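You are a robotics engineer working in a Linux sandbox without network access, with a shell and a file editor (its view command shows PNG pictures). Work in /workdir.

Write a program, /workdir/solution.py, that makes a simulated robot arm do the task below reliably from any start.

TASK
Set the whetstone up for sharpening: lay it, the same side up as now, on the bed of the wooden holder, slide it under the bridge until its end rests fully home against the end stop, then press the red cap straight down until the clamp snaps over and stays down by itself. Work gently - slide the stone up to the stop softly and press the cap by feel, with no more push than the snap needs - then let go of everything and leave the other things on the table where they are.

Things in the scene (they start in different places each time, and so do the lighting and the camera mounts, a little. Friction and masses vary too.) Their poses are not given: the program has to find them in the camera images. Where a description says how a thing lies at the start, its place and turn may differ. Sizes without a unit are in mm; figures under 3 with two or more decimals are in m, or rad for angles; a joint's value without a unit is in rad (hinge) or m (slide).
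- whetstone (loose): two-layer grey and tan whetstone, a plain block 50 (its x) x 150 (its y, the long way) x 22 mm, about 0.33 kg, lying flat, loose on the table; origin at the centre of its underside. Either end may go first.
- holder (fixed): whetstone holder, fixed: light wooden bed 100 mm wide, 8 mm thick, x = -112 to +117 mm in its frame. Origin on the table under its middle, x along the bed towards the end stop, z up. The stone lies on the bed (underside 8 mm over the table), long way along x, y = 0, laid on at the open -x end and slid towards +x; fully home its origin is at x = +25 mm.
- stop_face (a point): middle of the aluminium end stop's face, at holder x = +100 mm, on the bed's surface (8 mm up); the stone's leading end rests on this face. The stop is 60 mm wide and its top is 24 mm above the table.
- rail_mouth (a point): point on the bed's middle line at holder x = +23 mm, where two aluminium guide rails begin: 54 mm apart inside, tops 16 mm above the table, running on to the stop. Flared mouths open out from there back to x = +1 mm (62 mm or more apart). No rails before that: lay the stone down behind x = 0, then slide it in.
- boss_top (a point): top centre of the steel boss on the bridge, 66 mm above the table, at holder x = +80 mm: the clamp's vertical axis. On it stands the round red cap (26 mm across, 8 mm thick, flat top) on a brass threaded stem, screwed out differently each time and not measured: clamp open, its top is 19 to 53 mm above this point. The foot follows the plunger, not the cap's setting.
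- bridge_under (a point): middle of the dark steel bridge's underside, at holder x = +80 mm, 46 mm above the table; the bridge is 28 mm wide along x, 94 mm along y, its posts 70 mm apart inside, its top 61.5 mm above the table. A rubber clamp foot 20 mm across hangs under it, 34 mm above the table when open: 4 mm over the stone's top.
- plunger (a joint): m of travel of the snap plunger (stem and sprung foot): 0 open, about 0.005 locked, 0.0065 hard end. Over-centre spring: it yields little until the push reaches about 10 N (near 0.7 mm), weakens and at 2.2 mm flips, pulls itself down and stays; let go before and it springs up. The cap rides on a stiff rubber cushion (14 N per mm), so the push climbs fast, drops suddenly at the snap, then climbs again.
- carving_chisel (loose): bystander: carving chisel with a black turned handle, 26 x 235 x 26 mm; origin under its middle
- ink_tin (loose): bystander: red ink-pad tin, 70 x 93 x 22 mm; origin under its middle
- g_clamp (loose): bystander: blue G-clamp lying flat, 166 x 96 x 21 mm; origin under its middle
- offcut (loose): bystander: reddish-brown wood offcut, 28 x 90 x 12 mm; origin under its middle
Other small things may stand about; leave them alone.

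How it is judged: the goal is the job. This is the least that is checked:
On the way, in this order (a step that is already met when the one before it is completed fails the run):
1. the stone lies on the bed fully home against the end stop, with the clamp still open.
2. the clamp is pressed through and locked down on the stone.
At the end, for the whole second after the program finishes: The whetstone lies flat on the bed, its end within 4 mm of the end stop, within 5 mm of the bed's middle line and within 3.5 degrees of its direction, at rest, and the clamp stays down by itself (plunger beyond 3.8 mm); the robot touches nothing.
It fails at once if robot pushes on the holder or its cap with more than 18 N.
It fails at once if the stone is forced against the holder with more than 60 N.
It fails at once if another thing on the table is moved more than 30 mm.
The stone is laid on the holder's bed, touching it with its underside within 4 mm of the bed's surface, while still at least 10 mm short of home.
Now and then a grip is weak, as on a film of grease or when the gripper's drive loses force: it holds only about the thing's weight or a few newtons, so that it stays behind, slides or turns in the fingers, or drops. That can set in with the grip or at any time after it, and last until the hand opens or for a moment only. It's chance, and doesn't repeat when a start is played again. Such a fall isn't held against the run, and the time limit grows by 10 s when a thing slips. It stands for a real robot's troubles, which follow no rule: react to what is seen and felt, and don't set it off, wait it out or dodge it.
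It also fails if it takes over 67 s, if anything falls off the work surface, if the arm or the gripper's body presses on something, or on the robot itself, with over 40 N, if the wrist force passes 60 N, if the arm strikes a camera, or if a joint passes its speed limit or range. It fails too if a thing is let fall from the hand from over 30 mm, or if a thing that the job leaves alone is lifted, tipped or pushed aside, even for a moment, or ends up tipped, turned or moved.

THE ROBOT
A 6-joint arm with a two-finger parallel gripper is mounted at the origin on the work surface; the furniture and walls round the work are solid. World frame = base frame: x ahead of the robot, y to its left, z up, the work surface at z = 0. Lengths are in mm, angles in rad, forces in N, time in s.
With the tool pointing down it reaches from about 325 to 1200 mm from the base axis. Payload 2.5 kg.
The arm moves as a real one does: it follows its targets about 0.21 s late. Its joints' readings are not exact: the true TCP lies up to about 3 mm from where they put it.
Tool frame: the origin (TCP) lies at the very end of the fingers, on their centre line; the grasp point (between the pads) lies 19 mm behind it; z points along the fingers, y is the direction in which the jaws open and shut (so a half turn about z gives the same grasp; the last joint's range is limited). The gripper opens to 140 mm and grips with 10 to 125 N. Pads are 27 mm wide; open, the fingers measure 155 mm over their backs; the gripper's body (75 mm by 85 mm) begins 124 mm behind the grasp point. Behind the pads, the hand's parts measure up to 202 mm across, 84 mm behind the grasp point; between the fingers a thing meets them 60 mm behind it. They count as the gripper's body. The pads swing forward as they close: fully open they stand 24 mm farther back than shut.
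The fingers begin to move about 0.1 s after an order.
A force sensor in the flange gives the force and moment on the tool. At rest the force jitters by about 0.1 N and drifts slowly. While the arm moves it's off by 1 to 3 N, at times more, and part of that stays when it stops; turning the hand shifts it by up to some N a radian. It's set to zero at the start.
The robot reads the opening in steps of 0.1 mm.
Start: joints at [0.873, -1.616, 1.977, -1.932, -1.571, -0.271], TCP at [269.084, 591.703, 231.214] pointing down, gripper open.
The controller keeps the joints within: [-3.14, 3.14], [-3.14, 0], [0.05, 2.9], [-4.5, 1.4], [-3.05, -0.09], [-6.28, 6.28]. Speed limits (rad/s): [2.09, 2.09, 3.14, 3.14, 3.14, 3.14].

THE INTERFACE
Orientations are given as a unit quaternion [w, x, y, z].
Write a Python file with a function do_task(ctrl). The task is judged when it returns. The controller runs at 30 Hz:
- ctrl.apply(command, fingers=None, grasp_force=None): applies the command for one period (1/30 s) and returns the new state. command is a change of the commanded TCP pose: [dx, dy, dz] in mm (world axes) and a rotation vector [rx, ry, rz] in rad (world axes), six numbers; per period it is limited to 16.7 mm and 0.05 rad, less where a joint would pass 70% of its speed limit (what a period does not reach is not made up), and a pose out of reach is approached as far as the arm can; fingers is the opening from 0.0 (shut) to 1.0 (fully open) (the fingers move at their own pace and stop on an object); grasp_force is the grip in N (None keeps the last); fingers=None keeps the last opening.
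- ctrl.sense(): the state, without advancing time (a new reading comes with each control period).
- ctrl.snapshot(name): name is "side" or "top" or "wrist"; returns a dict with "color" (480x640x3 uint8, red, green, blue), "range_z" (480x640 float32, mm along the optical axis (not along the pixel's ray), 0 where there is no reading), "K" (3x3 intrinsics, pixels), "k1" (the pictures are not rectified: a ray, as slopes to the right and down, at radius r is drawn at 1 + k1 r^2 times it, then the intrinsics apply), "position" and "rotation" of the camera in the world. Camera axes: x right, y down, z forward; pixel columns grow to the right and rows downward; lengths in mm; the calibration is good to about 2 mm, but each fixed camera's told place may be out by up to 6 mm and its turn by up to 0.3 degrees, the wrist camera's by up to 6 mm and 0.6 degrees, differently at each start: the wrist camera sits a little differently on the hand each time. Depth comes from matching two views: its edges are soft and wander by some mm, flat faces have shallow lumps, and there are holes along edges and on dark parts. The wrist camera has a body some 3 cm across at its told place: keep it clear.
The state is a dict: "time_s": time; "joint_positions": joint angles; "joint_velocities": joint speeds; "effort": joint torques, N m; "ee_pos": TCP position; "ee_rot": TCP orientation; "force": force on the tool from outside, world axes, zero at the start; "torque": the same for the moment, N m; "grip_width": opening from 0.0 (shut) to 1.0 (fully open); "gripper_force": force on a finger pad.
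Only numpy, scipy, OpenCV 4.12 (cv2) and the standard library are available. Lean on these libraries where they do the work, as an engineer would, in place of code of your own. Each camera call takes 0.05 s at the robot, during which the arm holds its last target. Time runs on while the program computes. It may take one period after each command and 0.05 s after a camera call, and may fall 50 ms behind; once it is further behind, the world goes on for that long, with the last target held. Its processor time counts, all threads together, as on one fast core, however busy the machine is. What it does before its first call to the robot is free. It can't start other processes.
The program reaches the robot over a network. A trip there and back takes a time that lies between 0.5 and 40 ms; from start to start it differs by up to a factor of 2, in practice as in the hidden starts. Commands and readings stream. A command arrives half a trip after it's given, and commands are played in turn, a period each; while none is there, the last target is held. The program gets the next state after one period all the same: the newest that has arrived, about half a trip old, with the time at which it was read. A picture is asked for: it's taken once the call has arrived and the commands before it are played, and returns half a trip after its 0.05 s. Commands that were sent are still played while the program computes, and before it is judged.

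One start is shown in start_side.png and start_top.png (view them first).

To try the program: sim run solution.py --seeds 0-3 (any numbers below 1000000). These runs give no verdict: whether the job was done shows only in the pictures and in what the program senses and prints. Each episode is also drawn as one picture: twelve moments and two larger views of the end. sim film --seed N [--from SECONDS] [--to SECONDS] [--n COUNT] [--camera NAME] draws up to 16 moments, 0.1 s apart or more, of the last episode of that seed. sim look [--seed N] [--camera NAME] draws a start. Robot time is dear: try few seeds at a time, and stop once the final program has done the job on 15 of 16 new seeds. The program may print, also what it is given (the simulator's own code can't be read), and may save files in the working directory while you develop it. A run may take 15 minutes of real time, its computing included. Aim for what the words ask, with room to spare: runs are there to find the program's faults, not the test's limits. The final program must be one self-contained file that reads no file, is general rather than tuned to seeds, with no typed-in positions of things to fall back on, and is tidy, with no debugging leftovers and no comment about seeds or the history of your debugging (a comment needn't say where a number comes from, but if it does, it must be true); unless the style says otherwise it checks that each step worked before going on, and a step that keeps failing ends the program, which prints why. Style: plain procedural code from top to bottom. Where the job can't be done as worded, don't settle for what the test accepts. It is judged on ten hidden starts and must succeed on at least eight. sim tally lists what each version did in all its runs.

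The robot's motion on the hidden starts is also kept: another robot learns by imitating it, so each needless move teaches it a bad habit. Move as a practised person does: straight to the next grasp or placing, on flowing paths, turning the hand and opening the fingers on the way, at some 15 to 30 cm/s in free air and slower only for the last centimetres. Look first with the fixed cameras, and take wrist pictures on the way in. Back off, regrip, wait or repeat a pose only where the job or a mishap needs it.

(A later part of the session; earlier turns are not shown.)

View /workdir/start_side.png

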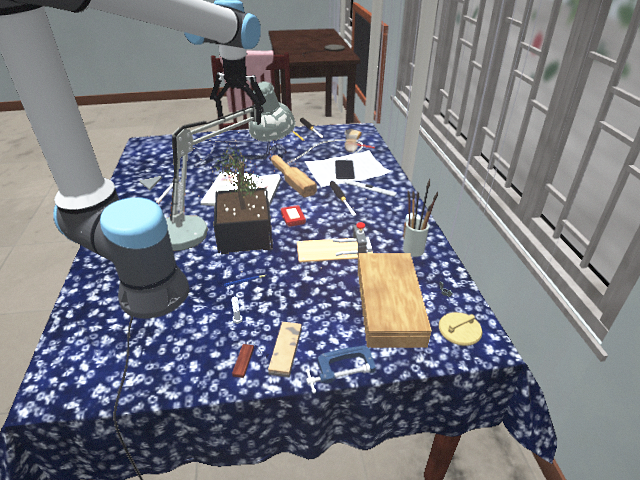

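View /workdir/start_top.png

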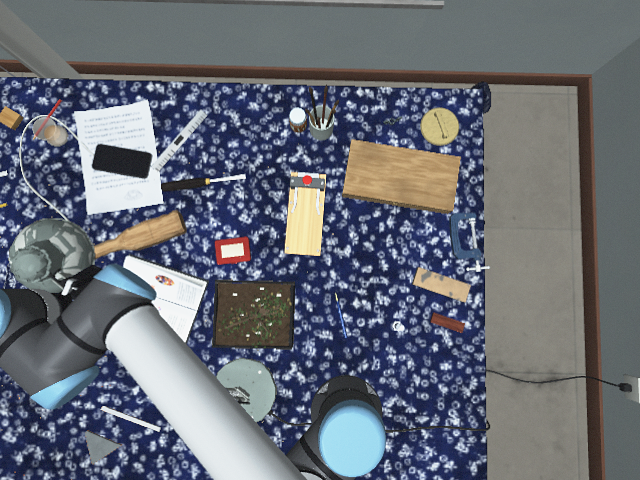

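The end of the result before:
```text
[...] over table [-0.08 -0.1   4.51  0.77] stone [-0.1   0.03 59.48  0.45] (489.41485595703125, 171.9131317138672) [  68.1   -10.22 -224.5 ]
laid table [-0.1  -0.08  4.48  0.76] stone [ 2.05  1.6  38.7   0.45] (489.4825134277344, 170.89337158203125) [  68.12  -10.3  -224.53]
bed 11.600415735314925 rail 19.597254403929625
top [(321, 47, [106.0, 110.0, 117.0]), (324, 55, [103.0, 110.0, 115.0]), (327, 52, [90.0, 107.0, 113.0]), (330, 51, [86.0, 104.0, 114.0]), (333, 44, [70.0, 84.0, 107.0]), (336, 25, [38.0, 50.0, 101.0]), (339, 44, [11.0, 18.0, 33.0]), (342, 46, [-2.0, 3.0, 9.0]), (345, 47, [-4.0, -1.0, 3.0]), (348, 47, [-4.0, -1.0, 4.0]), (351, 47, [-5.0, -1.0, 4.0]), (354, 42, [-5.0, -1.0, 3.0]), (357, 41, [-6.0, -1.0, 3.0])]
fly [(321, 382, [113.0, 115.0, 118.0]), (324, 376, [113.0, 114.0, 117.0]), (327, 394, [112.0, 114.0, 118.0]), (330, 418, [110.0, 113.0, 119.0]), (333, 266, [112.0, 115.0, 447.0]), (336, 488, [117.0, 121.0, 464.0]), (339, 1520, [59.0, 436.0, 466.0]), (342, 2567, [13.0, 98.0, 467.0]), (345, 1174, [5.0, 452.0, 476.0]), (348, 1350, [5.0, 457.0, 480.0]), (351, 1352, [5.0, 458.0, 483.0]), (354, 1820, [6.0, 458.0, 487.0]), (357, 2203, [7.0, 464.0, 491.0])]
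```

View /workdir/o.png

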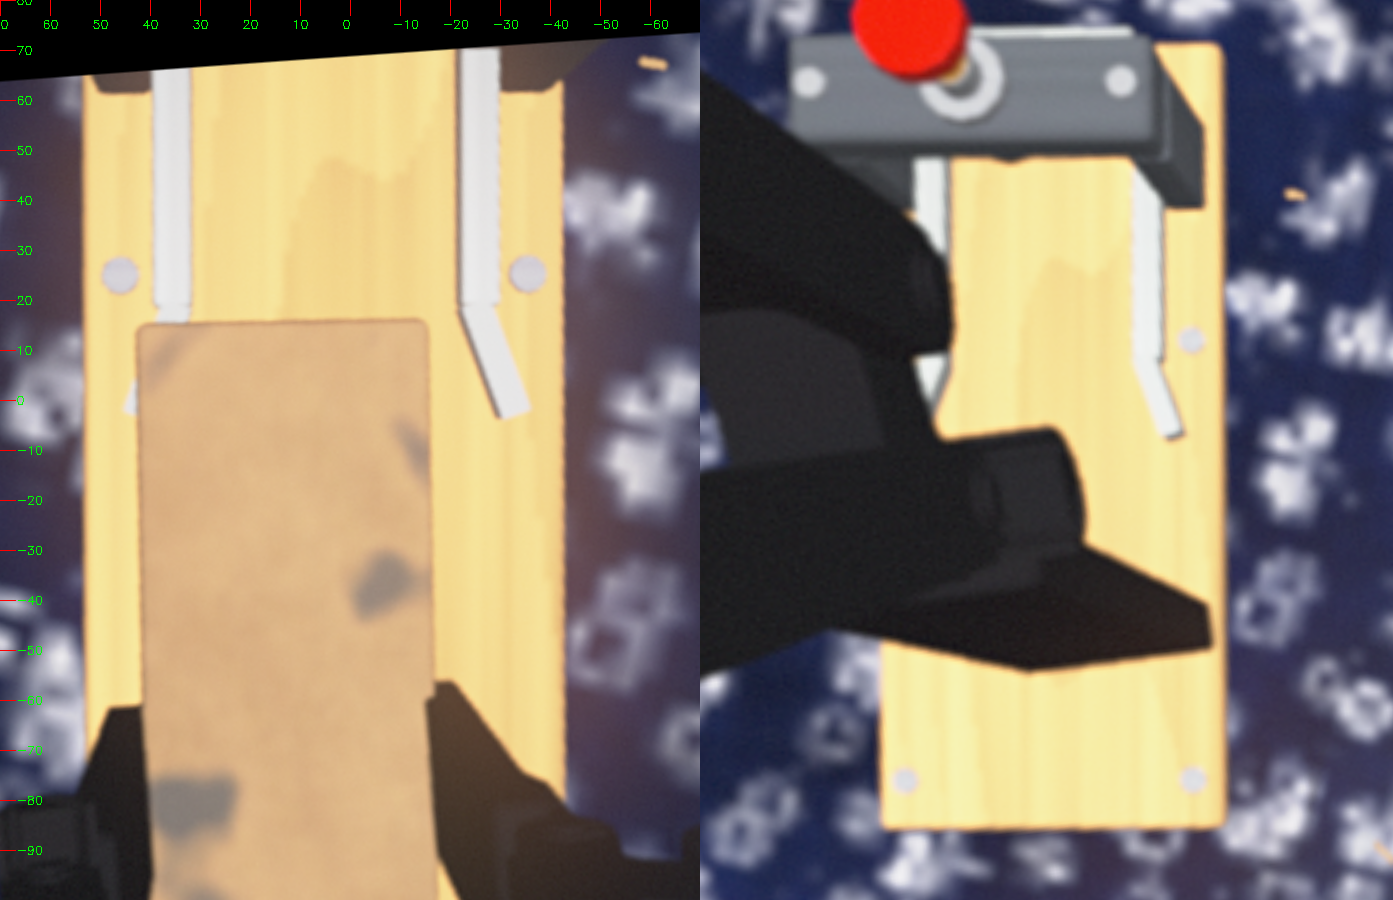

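```bash
cd /workdir; cat > solution.py <<'E'
"""Lay the whetstone in its holder, slide it home and snap the clamp shut.

Lengths are in mm, angles in rad, forces in N. A pose is [x, y, z, yaw, pitch, roll].
The hand points straight down at zero pitch and roll, its camera on the side yaw points to.
The stone's pose is that of the middle of its top face, with x the long way.
"""
from collections import deque

import cv2
import numpy as np
from scipy.optimize import least_squares
from scipy.spatial.transform import Rotation

# Stone and holder, in the holder's frame
STONE_LENGTH, STONE_WIDTH, STONE_HEIGHT = 150.0, 50.0, 22.0
BED_BACK, BED_FRONT, BED_WIDTH, BED_TOP = -112.0, 117.0, 100.0, 8.0
RAIL_TOP = 16.0
FLARE_TIP = (0.7, 37.7)         # middle of a flared rail's end, measured in wrist pictures
FLARE_ANGLE = 0.35
HOME_X = 25.0
CAP_X, CAP_RADIUS = 80.0, 13.0
CAP_LOWEST, CAP_HIGHEST = 75.0, 128.0

# Hand
FULL_OPENING, READY_OPENING = 140.0, 62.0
PAD_WIDTH = 27.0
TIP_SETBACK = 3.0               # fingertips behind the TCP at the ready opening
GRIP_DEPTH = 10.7               # TCP below the stone's top: the fingertips pass over the rails
GRIP_FORCE = 20.0               # light, so that the stone would slip rather than be forced

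# Motion
PERIOD = 1 / 30
BLEND = np.hanning(15)[1:-1] / np.hanning(15).sum()
TURN_RATE = 1.25
FIRST_RISE = 120.0              # takes the open fingers off anything they straddle at the start
HOVER = 55.0                    # TCP above the stone's top when its picture is asked for
CARRY_HEIGHTS = (34.0, 85.0, 150.0)
MAP_CELL, MAP_RANGE = 2.0, 700.0
TRIES = 5


class Failure(Exception):
    """The job cannot go on."""


# ---------------------------------------------------------------- geometry

def attitude(pose):
    return Rotation.from_euler("ZYX", pose[3:])


def to_world(pose, points):
    return np.asarray(points) @ attitude(pose).as_matrix().T + pose[:3]


def to_local(pose, points):
    return (np.asarray(points) - pose[:3]) @ attitude(pose).as_matrix()


def level_pose(position, yaw):
    return np.r_[position, yaw, 0.0, 0.0]


def shifted(pose, offset):
    """The pose moved by an offset along its own axes."""
    return np.r_[to_world(pose, offset), pose[3:]]


def at_height(pose, z):
    return np.r_[pose[:2], z, pose[3:]]


def tilt(pose):
    return np.hypot(pose[4], pose[5])


def fit_plane(points):
    """Centre and upward normal of a flat patch."""
    centre = points.mean(axis=0)
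    normal = np.linalg.eigh(np.cov(points.T))[1][:, 0]
    return centre, normal * np.sign(normal[2])


def fit_rectangle(points):
    """Centre, length, width and yaw of the smallest rectangle round the points, seen from above."""
    centre, (length, width), degrees = cv2.minAreaRect(points[:, :2].astype(np.float32))
    if length < width:
        length, width, degrees = width, length, degrees + 90
    return np.array(centre), length, width, np.radians(degrees)


def nearer_end(yaw, reference):
    """Of yaw and its opposite, the one nearer to the reference."""
    return reference + (yaw - reference + np.pi / 2) % np.pi - np.pi / 2


# ---------------------------------------------------------------- pictures

def take_view(arm, name):
    """A picture and its camera's pose; the wrist camera's is corrected for its mounting error."""
    shot = arm["ctrl"].snapshot(name)
    told_axes = Rotation.from_quat(shot["rotation"], scalar_first=True).as_matrix()
    turn, shift = arm["mount_error"] if name == "wrist" else (np.eye(3), np.zeros(3))
    return {"color": shot["color"], "depth": cv2.medianBlur(shot["range_z"], 5),
            "K": np.asarray(shot["K"]), "k1": shot["k1"],
            "axes": told_axes @ turn, "position": shot["position"] + told_axes @ shift}


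def pixel_rays(view, u, v):
    """Slopes to the right and down of the rays through the pixels."""
    K = view["K"].astype(np.float32)
    right, down = (u - K[0, 2]) / K[0, 0], (v - K[1, 2]) / K[1, 1]
    stretch = 1 + np.float32(view["k1"]) * (right ** 2 + down ** 2)
    return right / stretch, down / stretch


def project(view, points):
    """Pixels at which world points are drawn."""
    local = (points - view["position"]) @ view["axes"]
    slopes = local[..., :2] / local[..., 2:]
    slopes *= 1 + view["k1"] * (slopes ** 2).sum(axis=-1, keepdims=True)
    return (slopes * view["K"].diagonal()[:2] + view["K"][:2, 2]).astype(np.float32)


def point_cloud(view):
    """The world point of each pixel, NaN where there is no depth."""
    depth = np.where(view["depth"] > 0, view["depth"], np.float32(np.nan))
    v, u = np.ogrid[:depth.shape[0], :depth.shape[1]]
    right, down = pixel_rays(view, u.astype(np.float32), v.astype(np.float32))
    local = cv2.merge([right * depth, down * depth, depth])
    return cv2.transform(local, np.c_[view["axes"], view["position"]])


def warmth(color):
    """Red minus blue: high on wood and the stone, low on cloth and metal."""
    return color[..., 0].astype(np.float32) - color[..., 2]


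def blobs(mask, least_area):
    """Masks of the connected regions."""
    count, labels, stats, _ = cv2.connectedComponentsWithStats(mask.astype(np.uint8), connectivity=4)
    return [labels == i for i in range(1, count) if stats[i, cv2.CC_STAT_AREA] >= least_area]


def edge(start, end, outward, count):
    """Probes [x, y, z, outward x, y, z] along a straight edge."""
    return np.c_[np.linspace(start, end, count), np.tile([*outward, 0.0], (count, 1))]


def stone_edges():
    x, y = STONE_LENGTH / 2, STONE_WIDTH / 2
    return np.vstack([edge((6 - x, s * y, 0), (x - 6, s * y, 0), (0, s), 36) for s in (1, -1)]
                     + [edge((s * x, 6 - y, 0), (s * x, y - 6, 0), (s, 0), 14) for s in (1, -1)])


def bed_edges(with_rails):
    y = BED_WIDTH / 2
    probes = [edge((BED_BACK, 4 - y, BED_TOP), (BED_BACK, y - 4, BED_TOP), (-1, 0), 20)]
    for s in (1, -1):
        probes.append(edge((BED_BACK + 5, s * y, BED_TOP), (BED_FRONT - 5, s * y, BED_TOP), (0, s), 56))
        if with_rails:
            tip = np.array([FLARE_TIP[0], s * FLARE_TIP[1], RAIL_TOP])
            along = (np.cos(FLARE_ANGLE), -s * np.sin(FLARE_ANGLE))
            across = 1.2 * np.array([-along[1], along[0], 0.0])
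            probes.append(edge(tip - across, tip + across, along, 5))
    return np.vstack(probes)


def fit_edges(view, inside, pose, probes, reaches):
    """Slide and turn a pose in its plane until its edges lie on those of a region.

    inside is an image: 1 in the region, 0 outside, NaN where hidden. Each pass searches as far
    to either side as its reach. Returns the pose and how many probes agree with it at the
    ends, on the left and on the right.
    """
    points, outward = probes[:, :3], probes[:, 3:]
    slopes = np.c_[outward[:, :2], points[:, 0] * outward[:, 1] - points[:, 1] * outward[:, 0]]
    for reach in reaches:
        lines = points[:, None] + np.linspace(-reach, reach, 41)[:, None] * outward[:, None]
        profiles = cv2.remap(inside, project(view, to_world(pose, lines)), None, cv2.INTER_LINEAR,
                             borderValue=np.nan)
        offsets = (2 * profiles.mean(axis=1) - 1) * reach
        seen = np.isfinite(offsets) & (profiles[:, 0] > 0.8) & (profiles[:, -1] < 0.2)
        # Three weak extra rows keep the pose as it is in any direction that no edge fixes.
        rows = np.vstack([slopes[seen], np.diag([0.03, 0.03, 2.0])])
        wanted = np.r_[offsets[seen], np.zeros(3)]
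        change = least_squares(lambda c: rows @ c - wanted, np.linalg.lstsq(rows, wanted)[0],
                               jac=lambda c: rows.copy(), loss="soft_l1", f_scale=0.4,
                               x_scale=[1, 1, 0.02], max_nfev=12).x
        pose = shifted(pose, [change[0], change[1], 0.0]) + [0, 0, 0, change[2], 0, 0]
    agree = seen & (np.abs(slopes @ change - offsets) < 2.0)
    sides = (np.abs(outward[:, 0]) > 0.5, outward[:, 1] > 0.5, outward[:, 1] < -0.5)
    return pose, np.array([np.sum(agree & side) for side in sides])


def warm_region(view, typical):
    """Soft mask of what is at least half as warm as the typical value."""
    return np.clip(2 * warmth(view["color"]) / np.float32(typical) - 0.5, 0, 1)


# ---------------------------------------------------------------- the overhead survey

def survey_holder(view, cloud):
    """The holder's pose and its cap's height: a raised red disc at the end of a wooden bed."""
    color, height, warm = view["color"].astype(np.int16), cloud[..., 2], warmth(view["color"])
    red = color[..., 0] - color[..., 1:].max(axis=2) > 70
    beds = blobs((warm > 25) & (height > -5) & (height < BED_TOP + 9), 800)
    found = []
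    for cap in blobs(red & (height > CAP_LOWEST - 15) & (height < CAP_HIGHEST), 25):
        cap_xy = cloud[cap][:, :2].mean(axis=0)
        for bed in beds:
            axis = cap_xy - cloud[bed][:, :2].mean(axis=0)
            if not 60 < np.linalg.norm(axis) < 140:
                continue
            pose = shifted(level_pose([*cap_xy, 0.0], np.arctan2(axis[1], axis[0])), [-CAP_X, 0, 0])
            pose, support = fit_edges(view, warm_region(view, np.median(warm[bed])), pose,
                                      bed_edges(False), (12, 6, 6))
            found.append((support.min(), pose, np.percentile(height[cap], 85)))
    support, pose, cap_height = max(found, key=lambda f: f[0], default=(0, None, None))
    if support < 8:
        raise Failure("the holder is not to be seen from above")
    return pose, cap_height


def survey_stone(view, cloud, holder):
    """The stone's pose: a tan rectangle of the right size and height."""
    height, warm = cloud[..., 2], warmth(view["color"])
    mask = (warm > -5) & (np.abs(height - STONE_HEIGHT) < 9)
    found = []
    for blob in blobs(cv2.morphologyEx(mask.astype(np.uint8), cv2.MORPH_OPEN, np.ones((3, 3))), 400):
        centre, length, width, yaw = fit_rectangle(cloud[blob])
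        pose = level_pose([*centre, STONE_HEIGHT], nearer_end(yaw, holder[3]))
        found.append((abs(length - STONE_LENGTH) + 2 * abs(width - STONE_WIDTH), pose, np.median(warm[blob])))
    misfit, pose, typical = min(found, key=lambda f: f[0], default=(np.inf, None, None))
    if misfit > 50:
        raise Failure("the stone is not to be seen from above")
    return fit_edges(view, warm_region(view, typical), pose, stone_edges(), (10, 6))[0]


def survey(arm):
    """The scene and the stone's pose, from the top camera."""
    view = take_view(arm, "top")
    cloud = point_cloud(view)
    table = np.median(cloud[np.abs(cloud[..., 2]) < 15][:, 2])
    view["position"][2] -= table
    cloud[..., 2] -= table
    holder, cap_height = survey_holder(view, cloud)
    raised = cloud[(cloud[..., 2] > CARRY_HEIGHTS[0] - 4) & (cloud[..., 2] < 400)]
    scene = {"holder": holder, "cap_height": cap_height, "obstacles": to_local(holder, raised)}
    return scene, survey_stone(view, cloud, holder)


# ---------------------------------------------------------------- the wrist camera

def find_stone(view, cloud, near, yaw):
    """Pose of the stone's tan face nearest to a place, or None. One end may be hidden."""
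    points, color = cloud[::3, ::3], view["color"][::3, ::3]
    height = np.nan_to_num(points[..., 2], nan=-100.0)
    flat = cv2.morphologyEx(height, cv2.MORPH_GRADIENT, np.ones((3, 3))) < 3.0
    mask = flat & (height > STONE_HEIGHT - 8) & (np.hypot(*(points[..., :2] - near[:2]).T).T < 260)
    patches = sorted(blobs(mask, 200), key=lambda b: np.linalg.norm(points[b].mean(axis=0) - near[:3]))
    for patch in patches:
        middle, length, width, long_way = fit_rectangle(points[patch])
        red, green, blue = np.median(color[patch], axis=0)
        if not (35 < width < 56 and 55 < length < 160 and red > blue + 10 and green > 0.6 * red):
            continue
        centre, normal = fit_plane(points[patch])
        long_way = nearer_end(long_way, yaw)
        up = Rotation.from_euler("z", -long_way).apply(normal)
        pose = np.r_[middle, centre[2] - (middle - centre[:2]) @ normal[:2] / normal[2],
                     long_way, np.arctan2(up[0], up[2]), -np.arcsin(up[1])]
        above = cv2.transform(cloud, np.r_[normal, -normal @ centre][None])
        inside = np.nan_to_num(np.clip(1.5 + above / 7, 0, 1), nan=0.5)
        inside[above > 5] = np.nan
        missing = (STONE_LENGTH - 4 - length) / 2
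        fits = [fit_edges(view, inside, shifted(pose, [x, 0, 0]), stone_edges(), (7, 3.5))
                for x in ((0,) if missing < 3 else (missing, -missing))]
        pose, support = max(fits, key=lambda fit: fit[1].min())
        if support.min() >= 4:
            return pose
    return None


def refine_holder(view, cloud, holder):
    """The holder's pose from the bed's edges and the rails' ends."""
    local = to_local(holder, cloud[::4, ::4])
    on_bed = ((np.abs(local[..., 0]) < 100) & (np.abs(local[..., 1]) < BED_WIDTH / 2 - 4)
              & (np.abs(local[..., 2] - BED_TOP) < 4))
    if on_bed.sum() < 50:
        raise Failure("the holder's bed is not where it was seen from above")
    holder = at_height(holder, np.median(cloud[::4, ::4, 2][on_bed]) - BED_TOP)
    inside = warm_region(view, np.median(warmth(view["color"][::4, ::4])[on_bed]))
    hidden = ~(cloud[..., 2] < RAIL_TOP + 6)
    inside[cv2.dilate(hidden.astype(np.uint8), np.ones((3, 3))) > 0] = np.nan
    holder, support = fit_edges(view, inside, holder, bed_edges(True), (7, 6, 2.5))
    if support[1:].sum() < 12:
        raise Failure("the edges of the holder's bed are not to be seen")
    return holder


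def find_cap(cloud, holder):
    """The middle of the cap's top, or None."""
    points = cloud[::2, ::2]
    axis = to_world(holder, [CAP_X, 0, 0])
    distance = np.hypot(points[..., 0] - axis[0], points[..., 1] - axis[1])
    raised = (points[..., 2] > CAP_LOWEST) & (points[..., 2] < CAP_HIGHEST)
    core = raised & (distance < CAP_RADIUS - 4)
    if core.sum() < 30:
        return None
    top = np.median(points[core][:, 2])
    face = points[raised & (distance < CAP_RADIUS + 8) & (np.abs(points[..., 2] - top) < 3)]
    return np.r_[cv2.minEnclosingCircle(face[:, :2].copy())[0], top]


def hand_in_view(arm, view):
    """The TCP's position when the wrist picture was taken."""
    return view["position"] + view["axes"] @ arm["tcp_in_camera"]


def fingertip_pixel(view, tip, inward):
    """The pixel of a fingertip's inner front corner, searched for round its expected place."""
    left, top = project(view, tip).astype(int) - 35
    range_z = (tip - view["position"]) @ view["axes"][:, 2]
    near = (view["depth"][top:top + 90, left:left + 70] < range_z + 25).astype(np.uint8)
    regions = blobs(cv2.morphologyEx(near, cv2.MORPH_OPEN, np.ones((5, 5))), 200)
    if not regions:
        raise Failure("the fingertips are not to be seen in the wrist picture")
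    finger = max(regions, key=np.sum)
    row = np.argmax(finger.any(axis=1))
    columns = [inward * np.max(inward * np.flatnonzero(line)) for line in finger[row + 3:row + 25] if line.any()]
    return np.array([left + np.median(columns), top + row])


def calibrate_wrist(arm, view, stone, yaw):
    """Find the wrist camera's mounting error; return the stone's pose corrected for it.

    The stone lying on the table gives the camera's tilt and height, the fingertips its place.
    """
    tcp = hand_in_view(arm, view)
    hand = level_pose(tcp, yaw)
    tips = to_world(hand, [[PAD_WIDTH / 2, s * READY_OPENING / 2, TIP_SETBACK] for s in (1, -1)])
    pixel = (fingertip_pixel(view, tips[0], 1) + fingertip_pixel(view, tips[1], -1)) / 2
    righting = Rotation.align_vectors([0, 0, 1], attitude(stone).apply([0, 0, 1]))[0].as_matrix()
    to_stone = righting @ (stone[:3] - view["position"])
    ray = righting @ view["axes"] @ np.r_[pixel_rays(view, *pixel), 1.0]
    between_tips = tips.mean(axis=0)
    position = between_tips + ray * (STONE_HEIGHT - to_stone[2] - between_tips[2]) / ray[2]
    if np.linalg.norm(position - view["position"]) > 16:
        raise Failure("the wrist camera's picture does not agree with its told place")
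    arm["mount_error"] = (view["axes"].T @ righting @ view["axes"], (position - view["position"]) @ view["axes"])
    arm["tcp_in_camera"] = (tcp - position) @ righting @ view["axes"]
    return level_pose(position + to_stone, stone[3])


# ---------------------------------------------------------------- motion

def start_arm(ctrl):
    """The record of the arm's targets, readings and camera mount."""
    state = ctrl.sense()
    hand_x = Rotation.from_quat(state["ee_rot"], scalar_first=True).apply([1, 0, 0])
    pose = level_pose(state["ee_pos"], np.arctan2(hand_x[1], hand_x[0]))
    arm = {"ctrl": ctrl, "state": state, "target": pose, "path": deque([pose] * len(BLEND), len(BLEND)),
           "opening": FULL_OPENING, "mount_error": (np.eye(3), np.zeros(3))}
    view = take_view(arm, "wrist")
    arm["tcp_in_camera"] = (pose[:3] - view["position"]) @ view["axes"]
    return arm


def step(arm, pose):
    """Command a pose for one period."""
    turn = (attitude(pose) * attitude(arm["target"]).inv()).as_rotvec()
    arm["state"] = arm["ctrl"].apply(np.r_[pose[:3] - arm["target"][:3], turn],
                                     fingers=arm["opening"] / FULL_OPENING, grasp_force=GRIP_FORCE)
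    arm["target"] = pose


def step_unblended(arm, pose):
    step(arm, pose)
    arm["path"].extend([pose] * len(BLEND))


def travel_time(start, end, speed):
    change = end - start
    return np.maximum(np.linalg.norm(change[..., :3], axis=-1) / speed,
                      np.linalg.norm(change[..., 3:], axis=-1) / TURN_RATE)


def move(arm, pose, speed, stop=False, alarm=None):
    """Head for a pose, blending into the next move unless told to stop. False if the alarm goes off."""
    start = arm["path"][-1]
    count = max(1, round(float(travel_time(start, pose, speed)) / PERIOD + 0.49))
    for point in [*np.linspace(start, pose, count + 1)[1:], *[pose] * (len(BLEND) - 1 if stop else 0)]:
        arm["path"].append(point)
        step(arm, BLEND @ np.array(arm["path"]))
        if alarm and alarm():
            return False
    return True


def halt(arm, offset=0.0):
    """Take the target back to where the arm is now, so that it does not press on."""
    pose = np.r_[arm["state"]["ee_pos"] + offset, arm["target"][3:]]
    count = 1 + int(np.linalg.norm(pose[:3] - arm["target"][:3]) / 8)
    for point in np.linspace(arm["target"], pose, count + 1)[1:]:
        step_unblended(arm, point)


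def wait_until(arm, done, seconds):
    for _ in range(round(seconds / PERIOD)):
        if done():
            return True
        step_unblended(arm, arm["target"])
    return done()


def resistance(arm, direction):
    """The force reading against a direction of travel, sensor offset included."""
    return -arm["state"]["force"] @ direction


def creep_to_contact(arm, direction, speed, distance, threshold):
    """Creep until the resistance rises by the threshold. Returns its earlier level, or None."""
    readings = [resistance(arm, direction)]
    for _ in range(round(distance / speed / PERIOD)):
        step_unblended(arm, arm["target"] + np.r_[direction * speed * PERIOD, 0, 0, 0])
        readings.append(resistance(arm, direction))
        if readings[-1] - np.median(readings) > threshold:
            return np.median(readings)
    return None


def finger_gap(arm):
    return arm["state"]["grip_width"] * FULL_OPENING


def stone_lost(arm):
    return finger_gap(arm) < STONE_WIDTH - 8


def obstacle_alarm(arm, direction):
    """An alarm for a held stone that meets something or leaves the fingers."""
    level = resistance(arm, direction)
    return lambda: stone_lost(arm) or resistance(arm, direction) - level > 9


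# ---------------------------------------------------------------- planning

def clearance_map(scene, height):
    """Distance to the nearest thing that a stone carried at this height could strike."""
    size = int(2 * MAP_RANGE / MAP_CELL)
    points = scene["obstacles"]
    points = points[(points[:, 2] > height - 4) & (points[:, 2] < height + 120)]
    cells = ((points[np.abs(points[:, :2]).max(axis=1) < MAP_RANGE - 1, :2] + MAP_RANGE) / MAP_CELL).astype(int)
    free = np.ones((size, size), np.uint8)
    free[cells[:, 0], cells[:, 1]] = 0
    return cv2.distanceTransform(free, cv2.DIST_L2, 5) * MAP_CELL


def clearance(distances, poses):
    """Room round the stone and fingers at each pose, given in the holder's frame."""
    x, y = STONE_LENGTH / 2, STONE_WIDTH / 2
    outline = np.r_[np.linspace(-x, x, 9) + 1j * y, np.linspace(-x, x, 9) - 1j * y,
                    np.linspace(-y, y, 5)[1:-1] * 1j + x, np.linspace(-y, y, 5)[1:-1] * 1j - x, 45j, -45j]
    points = (poses[..., 0] + 1j * poses[..., 1])[..., None] + np.exp(1j * poses[..., 3:4]) * outline
    rows, columns = (np.clip((c + MAP_RANGE) / MAP_CELL, 0, len(distances) - 1).astype(int)
                     for c in (points.real, points.imag))
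    return distances[rows, columns].min(axis=-1)


def choose_lay_x(scene):
    """Where to lay the stone: behind the rails, or no farther in than a thing behind the bed demands."""
    places = np.arange(-STONE_LENGTH / 2 - 3, -35.0)
    room = clearance(clearance_map(scene, CARRY_HEIGHTS[0]), np.outer(places, [1, 0, 0, 0, 0, 0]))
    if room.max() < 5:
        raise Failure("there is no room to lay the stone on the bed")
    lay_x = places[np.argmax(room >= 5)]
    if lay_x > -STONE_LENGTH / 2:
        print(f"Something stands behind the bed: laying the stone with its end at x = {lay_x + STONE_LENGTH / 2:.0f}.")
    return lay_x


def plan_carry(scene, stone):
    """The lowest clear way to the bed: hand poses over the stone, on the way and over the bed."""
    holder = scene["holder"]
    start = level_pose([*to_local(holder, stone[:3])[:2], 0.0], stone[3] - holder[3])
    end = level_pose([scene["lay_x"], 0.0, 0.0], 0.0)
    share, turned, aside = (g.reshape(-1, 1) for g in np.meshgrid(
        [0.2, 0.35, 0.5, 0.65, 0.8], [0, 0.2, 0.35, 0.5, 0.65, 0.8, 1], [-50, -25, 0, 12, 25, 45]))
    vias = start + (end - start) * np.hstack([share] * 3 + [turned] * 3) + aside * [1, 0, 0, 0, 0, 0]
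    ways = np.concatenate([np.linspace(start, vias, 14), np.linspace(vias, end, 14)])
    seconds = travel_time(start, vias, 220) + travel_time(vias, end, 220)
    detour = np.abs(aside[:, 0]) / 200 + np.abs(share - turned)[:, 0] / 10
    for height in CARRY_HEIGHTS:
        room = clearance(clearance_map(scene, height), ways)
        safe = room.min(axis=0) >= min(4, room[0, 0])
        if safe.any():
            cost = seconds + detour + (np.clip(16 - room, 0, None) ** 2).mean(axis=0) / 15
            via = vias[np.argmin(np.where(safe, cost, np.inf))]
            z = height + STONE_HEIGHT - GRIP_DEPTH
            return [level_pose([*to_world(holder, p[:3])[:2], z], holder[3] + p[3]) for p in (start, via, end)]
    raise Failure("there is no clear way to carry the stone to the holder")


# ---------------------------------------------------------------- the steps of the job

def reach_stone(arm, scene, stone):
    """Rise, cross the tall things and come down over the stone. Returns its refined pose."""
    start = at_height(arm["target"], arm["target"][2] + FIRST_RISE)
    over = at_height(stone, stone[2] + HOVER + 60)
    tall = to_world(scene["holder"], scene["obstacles"][scene["obstacles"][:, 2] > 100])[::3, :2]
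    line = np.linspace(start, over, 40)
    blocked = [i for i, pose in enumerate(line[:-2]) if np.any(np.hypot(*(tall - pose[:2]).T) < 90)]
    move(arm, start, 250)
    move(arm, at_height(line[max(blocked, default=0) + 1], start[2]), 290)
    arm["opening"] = READY_OPENING
    move(arm, over, 270)
    move(arm, at_height(stone, stone[2] + HOVER), 140)

    view = take_view(arm, "wrist")
    seen = find_stone(view, point_cloud(view), stone, stone[3])
    if seen is None:
        raise Failure("the stone is not where it was seen from above")
    camera_up = -view["axes"][:, 1]
    seen = calibrate_wrist(arm, view, seen, np.arctan2(camera_up[1], camera_up[0]))
    scene["holder"][:2] += seen[:2] - stone[:2]     # the top camera's error is common to both
    return seen


def come_down_on(arm, stone):
    """Bring the open fingers down on either side of the stone's middle."""
    if tilt(stone) < 0.02:
        stone = level_pose(stone[:3], stone[3])
    move(arm, shifted(stone, [0, 0, HOVER - 25]), 140)
    move(arm, shifted(stone, [0, 0, -GRIP_DEPTH]), 90, stop=True)
    wait_until(arm, lambda: np.linalg.norm(arm["state"]["ee_pos"] - arm["target"][:3]) < 1.0, 0.5)


def grip(arm):
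    """Close on the stone. False if it is not between the pads."""
    arm["opening"] = 0.0
    gaps = deque(maxlen=3)

    def stopped():
        gaps.append(finger_gap(arm))
        return len(gaps) == 3 and np.ptp(gaps) < 0.5 and gaps[-1] < READY_OPENING - 4

    return wait_until(arm, stopped, 1.0) and not stone_lost(arm)


def carry(arm, way):
    """Lift the stone and take it over the bed. False if it leaves the fingers."""
    lifted, via, end = way
    return all(move(arm, pose, speed, stop=pose is end, alarm=lambda: stone_lost(arm))
               for pose, speed in ((lifted, 100), (via, 220), (end, 220)))


def lay(arm, scene, lay_x):
    """Line the held stone up with the rails and set it on the bed.

    Returns the hand's pose that has the stone home, or None if the stone needs a new grip.
    """
    down = np.array([0.0, 0.0, -1.0])
    wait_until(arm, lambda: np.linalg.norm(arm["state"]["ee_pos"] - arm["target"][:3]) < 1.5, 0.3)
    view = take_view(arm, "wrist")
    cloud = point_cloud(view)
    hand = level_pose(hand_in_view(arm, view), arm["target"][3])
    expected = shifted(hand, [0, 0, GRIP_DEPTH])
    stone = find_stone(view, cloud, expected, hand[3])
    if stone is None or np.linalg.norm(stone[:3] - expected[:3]) > 30:
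        if not stone_lost(arm):
            creep_to_contact(arm, down, 12, hand[2] - BED_TOP - STONE_HEIGHT + GRIP_DEPTH, 4)
            halt(arm)
        return None
    holder = scene["holder"] = refine_holder(view, cloud, scene["holder"])
    offset = to_local(level_pose(stone[:3], stone[3]), hand[:3])
    laid, home = (shifted(holder, offset + [x, 0, BED_TOP + STONE_HEIGHT]) + [0, 0, 0, hand[3] - stone[3], 0, 0]
                  for x in (lay_x, HOME_X))
    slipped = tilt(stone) > 0.045 or stone[2] < expected[2] - 3 or abs(offset[0]) > 10

    alarm = obstacle_alarm(arm, down)
    lined_up = at_height(laid, max(laid[2] + 1.5, arm["target"][2] - 6))
    touched = (move(arm, lined_up, 35, alarm=alarm)
               and move(arm, at_height(laid, laid[2] + 1.5), 60, stop=True, alarm=alarm)
               and creep_to_contact(arm, down, 3.5, 4.0, 2.0) is not None)
    halt(arm)
    if slipped or not touched or stone_lost(arm):
        return None
    return at_height(home, arm["target"][2])


def slide_home(arm, scene, home):
    """Slide the stone along the bed, creeping at the last, until it is felt to meet something."""
    forward = attitude(scene["holder"]).apply([1, 0, 0])
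    alarm = obstacle_alarm(arm, forward)
    for short, speed, stop in ((9.0, 90, False), (2.0, 25, True)):
        pose = home - np.r_[short * forward, 0, 0, 0]
        if (pose - arm["path"][-1])[:3] @ forward > 0 and not move(arm, pose, speed, stop, alarm):
            break
    else:
        creep_to_contact(arm, forward, 3.0, 6.0, 2.5)
    halt(arm)


def let_go(arm):
    arm["opening"] = READY_OPENING
    if not wait_until(arm, lambda: finger_gap(arm) > READY_OPENING - 4, 1.5):
        raise Failure("the fingers do not open")


def search_stone(arm, scene, lookouts):
    """Look for the stone on the way to each lookout in turn. Returns its pose and the point cloud."""
    for lookout, stop in lookouts:
        move(arm, lookout, 130, stop=stop)
        view = take_view(arm, "wrist")
        cloud = point_cloud(view)
        stone = find_stone(view, cloud, at_height(lookout, STONE_HEIGHT), scene["holder"][3])
        if stone is not None:
            return stone, cloud
    raise Failure("the stone is not to be found lying the right side up")


def in_guides(scene, stone):
    """Whether the stone lies flat on the bed, headed between the rails."""
    front = to_local(scene["holder"], to_world(stone, [STONE_LENGTH / 2, 0, 0]))
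    return (abs(front[2] - BED_TOP - STONE_HEIGHT) < 3 and tilt(stone) < 0.03 and front[0] > -15
            and abs(front[1]) < 4 and abs(stone[3] - scene["holder"][3]) < 0.06)


def seat_stone(arm, scene, stone):
    """Get the stone home, gripping it anew after a mishap. Returns the place of the cap's top."""
    for _ in range(TRIES):
        way = None if in_guides(scene, stone) else plan_carry(scene, stone)
        lay_x = scene["lay_x"] if way else to_local(scene["holder"], stone[:3])[0]
        come_down_on(arm, stone)
        arrived = grip(arm) and (way is None or carry(arm, way))
        home = lay(arm, scene, lay_x) if arrived else None
        if home is not None:
            slide_home(arm, scene, home)
        here = level_pose(arm["state"]["ee_pos"], arm["target"][3])
        if not arrived:
            move(arm, at_height(here, here[2] + 30), 200, stop=True)
        let_go(arm)

        over = at_height(here, max(scene["cap_height"] + 14, here[2] + 60))
        midway = level_pose([*(here[:2] + stone[:2]) / 2, 220.0], here[3])
        stone, cloud = search_stone(arm, scene, [(over, home is None), (at_height(over, 150.0), True), (midway, True)])
        cap = find_cap(cloud, scene["holder"])
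        if cap is not None and in_guides(scene, stone):
            short = to_local(level_pose(stone[:3], scene["holder"][3]), cap)[0] - (CAP_X - HOME_X)
            if short < 2.0:
                return cap
        print("The stone is not home: gripping it anew.")
        move(arm, at_height(level_pose(stone[:3], stone[3]), min(arm["path"][-1][2], 130.0)), 200)
    raise Failure(f"the stone is not home after {TRIES} tries")


def press_by_feel(arm):
    """Press down until the push drops away. False if it does not."""
    down = np.array([0.0, 0.0, -1.0])
    level = creep_to_contact(arm, down, 6.0, 12.0, 2.0)
    if level is None:
        return False
    lowest, peak = arm["state"]["ee_pos"][2] - 4.0, 0.0
    while arm["target"][2] > lowest:
        push = resistance(arm, down) - level
        peak = max(peak, push)
        if push > 14.0:
            break
        if peak > 6.0 and push < 1.0:
            return True
        step_unblended(arm, arm["target"] + np.r_[down * 3.0 * PERIOD, 0, 0, 0])
    halt(arm, -down)
    return False


def lock_clamp(arm, scene, cap):
    """Press the cap with shut fingertips, rise, and see that it has stayed down."""
    yaw = arm["path"][-1][3]
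    on_cap = level_pose(cap, yaw)
    rising = arm["path"][-1]
    move(arm, at_height(rising, max(rising[2], cap[2] + 14)), 130)
    arm["opening"] = 0.0
    move(arm, shifted(on_cap, [0, 0, 14]), 150)
    for _ in range(3):
        move(arm, shifted(on_cap, [0, 0, 4.5]), 50, stop=True)
        snapped = press_by_feel(arm)
        move(arm, shifted(on_cap, [0, 0, 60]), 150, stop=True)
        now = find_cap(point_cloud(take_view(arm, "wrist")), scene["holder"])
        sunk = snapped if now is None else cap[2] - now[2] > 3.0
        if sunk:
            return
        print("The cap has not stayed down: pressing again.")
    raise Failure("the clamp does not lock")


def do_task(ctrl):
    try:
        arm = start_arm(ctrl)
        scene, stone = survey(arm)
        scene["lay_x"] = choose_lay_x(scene)
        stone = reach_stone(arm, scene, stone)
        cap = seat_stone(arm, scene, stone)
        lock_clamp(arm, scene, cap)
        print("The stone is home and the clamp is locked.")
    except Failure as reason:
        print(f"Giving up: {reason}.")
E
cat > a.py <<'E'
import pickle,time,numpy as np,solution as s
np.set_printoptions(suppress=True,linewidth=200,precision=2)
class C:
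    def __init__(c,d,st): c.d=d;c.st=st
    def snapshot(c,n): return c.d[n]
    def sense(c): return c.st
def dg(p): return None if p is None else np.r_[p[:3],np.degrees(p[3:])]
for k in (0,2,1):
    d=pickle.load(open(f'd/start_{k}.pk','rb')); c=C(d,d['s']); arm=s.start_arm(c)
    t=time.process_time(); sc,st=s.survey(arm); t1=time.process_time(); sc['lay_x']=s.choose_lay_x(sc); w=s.plan_carry(sc,st)
    print(dg(sc['holder']),sc['cap_height'],dg(st),sc['lay_x'],t1-t,time.process_time()-t1); print([dg(p) for p in w])
S=pickle.load(open('d/ex_0.pk','rb'))
s.READY_OPENING=70
def V(k): c.d={'wrist':S[k]}; return s.take_view(arm,'wrist')
for k in('moving','hover'):
    arm['mount_error']=(np.eye(3),np.zeros(3)); c.d=d; arm=s.start_arm(c)
    t=time.process_time(); v=V(k); p=s.find_stone(v,s.point_cloud(v),st,st[3]); up=-v['axes'][:,1]; q=s.calibrate_wrist(arm,v,p,np.arctan2(up[1],up[0])); print(k,dg(p),dg(q),arm['mount_error'][1],time.process_time()-t)
sc['holder'][:2]+=q[:2]-st[:2]; print(dg(sc['holder']))
for k in('pre','grip','lift','carry','over','laid'):
    t=time.process_time(); v=V(k); cl=s.point_cloud(v); up=-v['axes'][:,1]; h=s.level_pose(s.hand_in_view(arm,v),np.arctan2(up[1],up[0])); p=s.find_stone(v,cl,h,h[3])
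    print(k,dg(p),s.to_local(h,p[:3]),np.degrees(p[3]-h[3]), dg(s.refine_holder(v,cl,sc['holder'])) if k in('over','laid') else '',time.process_time()-t)
E
python3 a.py
```

```text
Something stands behind the bed: laying the stone with its end at x = 6.
[496.68 186.19   0.   -11.26   0.     0.  ] 106.54102 [ 439.47 -156.98   22.    -78.94    0.      0.  ] -69.0 0.19466213300000001 0.04256809000000006
[array([ 439.47, -156.98,   45.3 ,  -78.94,    0.  ,    0.  ]), array([479.94, -40.94,  45.3 , -55.25,   0.  ,   0.  ]), array([429.01, 199.66,  45.3 , -11.26,   0.  ,   0.  ])]
Something stands behind the bed: laying the stone with its end at x = 16.
[474.88 143.03   0.     1.67   0.     0.  ] 102.84563 [436.06 -17.6   22.   -54.13   0.     0.  ] -59.0 0.16114218000000013 0.04530579000000001
[array([436.06, -17.6 ,  45.3 , -54.13,   0.  ,   0.  ]), array([457.02,  14.91,  45.3 , -42.97,   0.  ,   0.  ]), array([415.9 , 141.31,  45.3 ,   1.67,   0.  ,   0.  ])]
[541.84 177.81   0.    12.98   0.     0.  ] 91.159 [482.02 -34.64  22.   -74.83   0.     0.  ] -78.0 0.17502403099999997 0.04365503000000004
[array([482.02, -34.64,  45.3 , -74.83,   0.  ,   0.  ]), array([478.78,   4.35,  45.3 , -57.26,   0.  ,   0.  ]), array([465.84, 160.28,  45.3 ,  12.98,   0.  ,   0.  ])]
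moving [493.71 -40.64  26.33 -74.88  -0.03   0.19] [488.4  -43.61  22.   -74.88   0.     0.  ] [ 4.57 -2.14  3.97] 0.10509428300000012
hover [493.04 -41.26  25.88 -74.62  -0.12   0.52] [487.89 -44.19  22.   -74.62   0.     0.  ] [ 3.13 -2.63  3.62] 0.09102457400000041
[547.71 168.25   0.    12.98   0.     0.  ]
pre [488.69 -44.03  21.59 -74.84   0.01  -0.35] [ 3.97 -5.21 12.14] -4.973109686793342  0.07808727799999993
grip [494.27 -42.32  21.54 -73.04   0.03  -0.3 ] [ 3.9   0.16 11.02] -3.1840666949290375  0.060570916000000086
lift [493.45 -41.9   55.31 -73.38   0.18  -0.39] [ 3.85  0.23 10.93] -3.50724645139381  0.060998106999999635
carry [493.82  62.55  55.68 -29.46   0.22  -0.47] [ 4.11  0.13 10.93] -3.22117445515243  0.05055637199999996
over [491.54 167.2   55.66  13.79   0.21  -0.41] [ 3.97  0.06 10.92] -3.2085527812867127 [548.57 170.3   -0.15  13.17   0.     0.  ] 0.09155911999999944
laid [491.56 167.44  34.62  13.61  -2.24   0.56] [ 3.79  0.24 11.11] -3.4542163974037883 [548.52 170.55  -0.29  13.2    0.     0.  ] 0.08924953000000002
```

```bash
cd /workdir; cat >> a.py <<'E'
import cProfile,pstats,cv2
def f():
    for i in range(20):
        v=V('over'); cl=s.point_cloud(v); s.find_stone(v,cl,h,h[3]); s.refine_holder(v,cl,sc['holder'])
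for n in (4,1):
    cv2.setNumThreads(n); t=time.process_time(); f(); print(n,(time.process_time()-t)/20)
cProfile.run('f()','p.out'); pstats.Stats('p.out').sort_stats('cumtime').print_stats(22)
E
OMP_NUM_THREADS=1 OPENBLAS_NUM_THREADS=1 python3 a.py | tail -36 | cut -c1-150
```

```text
over [491.54 167.2   55.66  13.79   0.21  -0.41] [ 3.97  0.06 10.92] -3.2085527812867127 [548.57 170.3   -0.15  13.17   0.     0.  ] 0.090854025000000
laid [491.56 167.44  34.62  13.61  -2.24   0.56] [ 3.79  0.24 11.11] -3.4542163974037883 [548.52 170.55  -0.29  13.2    0.     0.  ] 0.095408153000000
4 0.0757140761
1 0.07053106515
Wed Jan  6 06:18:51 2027    p.out

         119624 function calls in 1.785 seconds

   Ordered by: cumulative time
   List reduced from 278 to 22 due to restriction <22>

   ncalls  tottime  percall  cumtime  percall filename:lineno(function)
        1    0.000    0.000    1.785    1.785 {built-in method builtins.exec}
        1    0.000    0.000    1.785    1.785 <string>:1(<module>)
        1    0.008    0.008    1.785    1.785 /workdir/a.py:23(f)
       40    0.069    0.002    0.822    0.021 /workdir/solution.py:169(fit_edges)
       20    0.139    0.007    0.734    0.037 /workdir/solution.py:255(find_stone)
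       20    0.058    0.003    0.706    0.035 /workdir/solution.py:284(refine_holder)
       20    0.064    0.003    0.260    0.013 /workdir/solution.py:125(point_cloud)
       40    0.112    0.003    0.112    0.003 {transform}
      220    0.036    0.000    0.085    0.000 /workdir/solution.py:52(to_world)
      100    0.059    0.001    0.082    0.001 /workdir/solution.py:117(project)
       20    0.001    0.000    0.077    0.004 /workdir/a.py:14(V)
       20    0.005    0.000    0.077    0.004 /workdir/solution.py:99(take_view)
       20    0.069    0.003    0.069    0.003 {medianBlur}
     3780    0.062    0.000    0.062    0.000 {method 'reduce' of 'numpy.ufunc' objects}
       20    0.058    0.003    0.058    0.003 {merge}
```

```bash
cd /workdir; cat > wrap.py <<'E'

# ---- development logging
import pickle as _pk, os as _os
np.set_printoptions(suppress=True,linewidth=200,precision=2)
_L=[];_S=[];_E=[];_c=[None]
class _Ctrl:
    def __init__(s,c): s.c=c; s.p=c.sense()['ee_pos'].copy(); s.st=c.sense()
    def sense(s): return s.c.sense()
    def snapshot(s,n):
        d=s.c.snapshot(n); _S.append((n,s.st['time_s'],{k:(v.copy() if hasattr(v,'copy') else v) for k,v in d.items()})); return d
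    def apply(s,cmd,**k):
        st=s.st=s.c.apply(cmd,**k); s.p=s.p+cmd[:3]
        _L.append(np.r_[st['time_s'],s.p,st['ee_pos'],st['force'],st['torque'],st['grip_width']*140,st['gripper_force']]); return st
def _f(r):
    if isinstance(r,np.ndarray) and r.shape==(6,): return str(np.r_[r[:3],np.degrees(r[3:])])
    if isinstance(r,(tuple,list)): return ' '.join(_f(x) for x in r)
    if isinstance(r,dict) or (isinstance(r,np.ndarray) and r.size>9): return '.'
    return str(r)
def _wrap(n):
    f=globals()[n]
    def g(*a,**k):
        t0=_c[0].st['time_s']; r=f(*a,**k); st=_c[0].st
        _E.append((n,t0,st['time_s'],r if n not in('survey','search_stone') else None,st['ee_pos'].copy()))
        if VERBOSE: print('%.2f-%.2f'%(t0,st['time_s']),n,_f(r),'@',st['ee_pos'])
        return r
    globals()[n]=g
VERBOSE=1
for _n in 'survey survey_holder find_stone calibrate_wrist plan_carry grip carry refine_holder creep_to_contact lay slide_home find_cap press_by_feel'.split(): _wrap(_n)
_do=do_task
def do_task(ctrl):
    _c[0]=_Ctrl(ctrl); s0=ctrl.sense(); _L.clear();_S.clear();_E.clear()
    try: _do(_c[0])
    finally:
        n=len([f for f in _os.listdir('/workdir/d') if f.startswith('run')]); print('log',n)
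        _pk.dump(dict(L=np.array(_L),S=_S,E=_E,s0=s0),open('/workdir/d/run_%d.pk'%n,'wb'))
E
cat solution.py wrap.py > dbg.py; sim run dbg.py --seeds 1
```

```text
seed 1: ran (17.73 s)
  peaks (forces smoothed over 0.04 s; joint_speed as a share of its limit): {'wrist_N': 13.99, 'joint_speed': 0.32}
  printed:
    0.00-0.00 survey_holder [541.83 177.8    0.    12.98   0.     0.  ] 91.57774 @ [269.08 591.71 231.21]
    0.00-0.00 survey . [482.04 -34.67  22.   -74.83   0.     0.  ] @ [269.08 591.71 231.21]
    3.79-3.79 find_stone [493.48 -41.73  25.82 -74.74  -0.14   0.32] @ [480.23 -27.82 137.42]
    3.79-3.79 calibrate_wrist [487.79 -44.15  22.   -74.74   0.     0.  ] @ [480.23 -27.82 137.42]
    3.79-3.79 plan_carry [487.79 -44.15  45.3  -74.74   0.     0.  ] [484.55  -5.16  45.3  -57.2    0.     0.  ] [471.57 150.81  45.3   12.98   0.     0.  ] @ [480.23 -27.82 137.42]
    5.12-5.39 grip True @ [488.06 -44.24  11.58]
    5.39-7.42 carry True @ [472.17 141.42  45.05]
    7.62-7.62 find_stone [471.54 149.5   55.05  12.06   0.07  -0.05] @ [471.38 149.46  45.05]
    7.62-7.62 refine_holder [548.23 169.79  -0.41  13.22   0.     0.  ] @ [471.38 149.46  45.05]
    8.62-9.16 creep_to_contact -3.4655734638126185 @ [471.8  152.13  19.77]
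    7.42-9.19 lay [572.37 175.68  19.77  14.15   0.     0.  ] @ [471.93 152.11  19.75]
    10.96-11.96 creep_to_contact 5.554746510388984 @ [572.61 175.68  19.81]
    9.19-11.99 slide_home None @ [572.67 175.69  19.84]
    12.82-12.82 find_stone [573.92 175.42  29.9   14.05   0.04  -0.45] @ [572.74 175.67  52.67]
    12.82-12.82 find_cap [626.39 188.49  95.05] @ [572.74 175.67  52.67]
    13.93-14.59 creep_to_contact 0.346870765908732 @ [626.43 188.49  96.9 ]
    13.93-15.53 press_by_feel False @ [626.4  188.48  93.4 ]
    16.36-16.36 find_cap [627.56 188.51  90.6 ] @ [626.69 188.51 146.89]
    The stone is home and the clamp is locked.
    log 0
seed 1 drawn, picture: /workdir/pics/film_5_1.png
1 run
```

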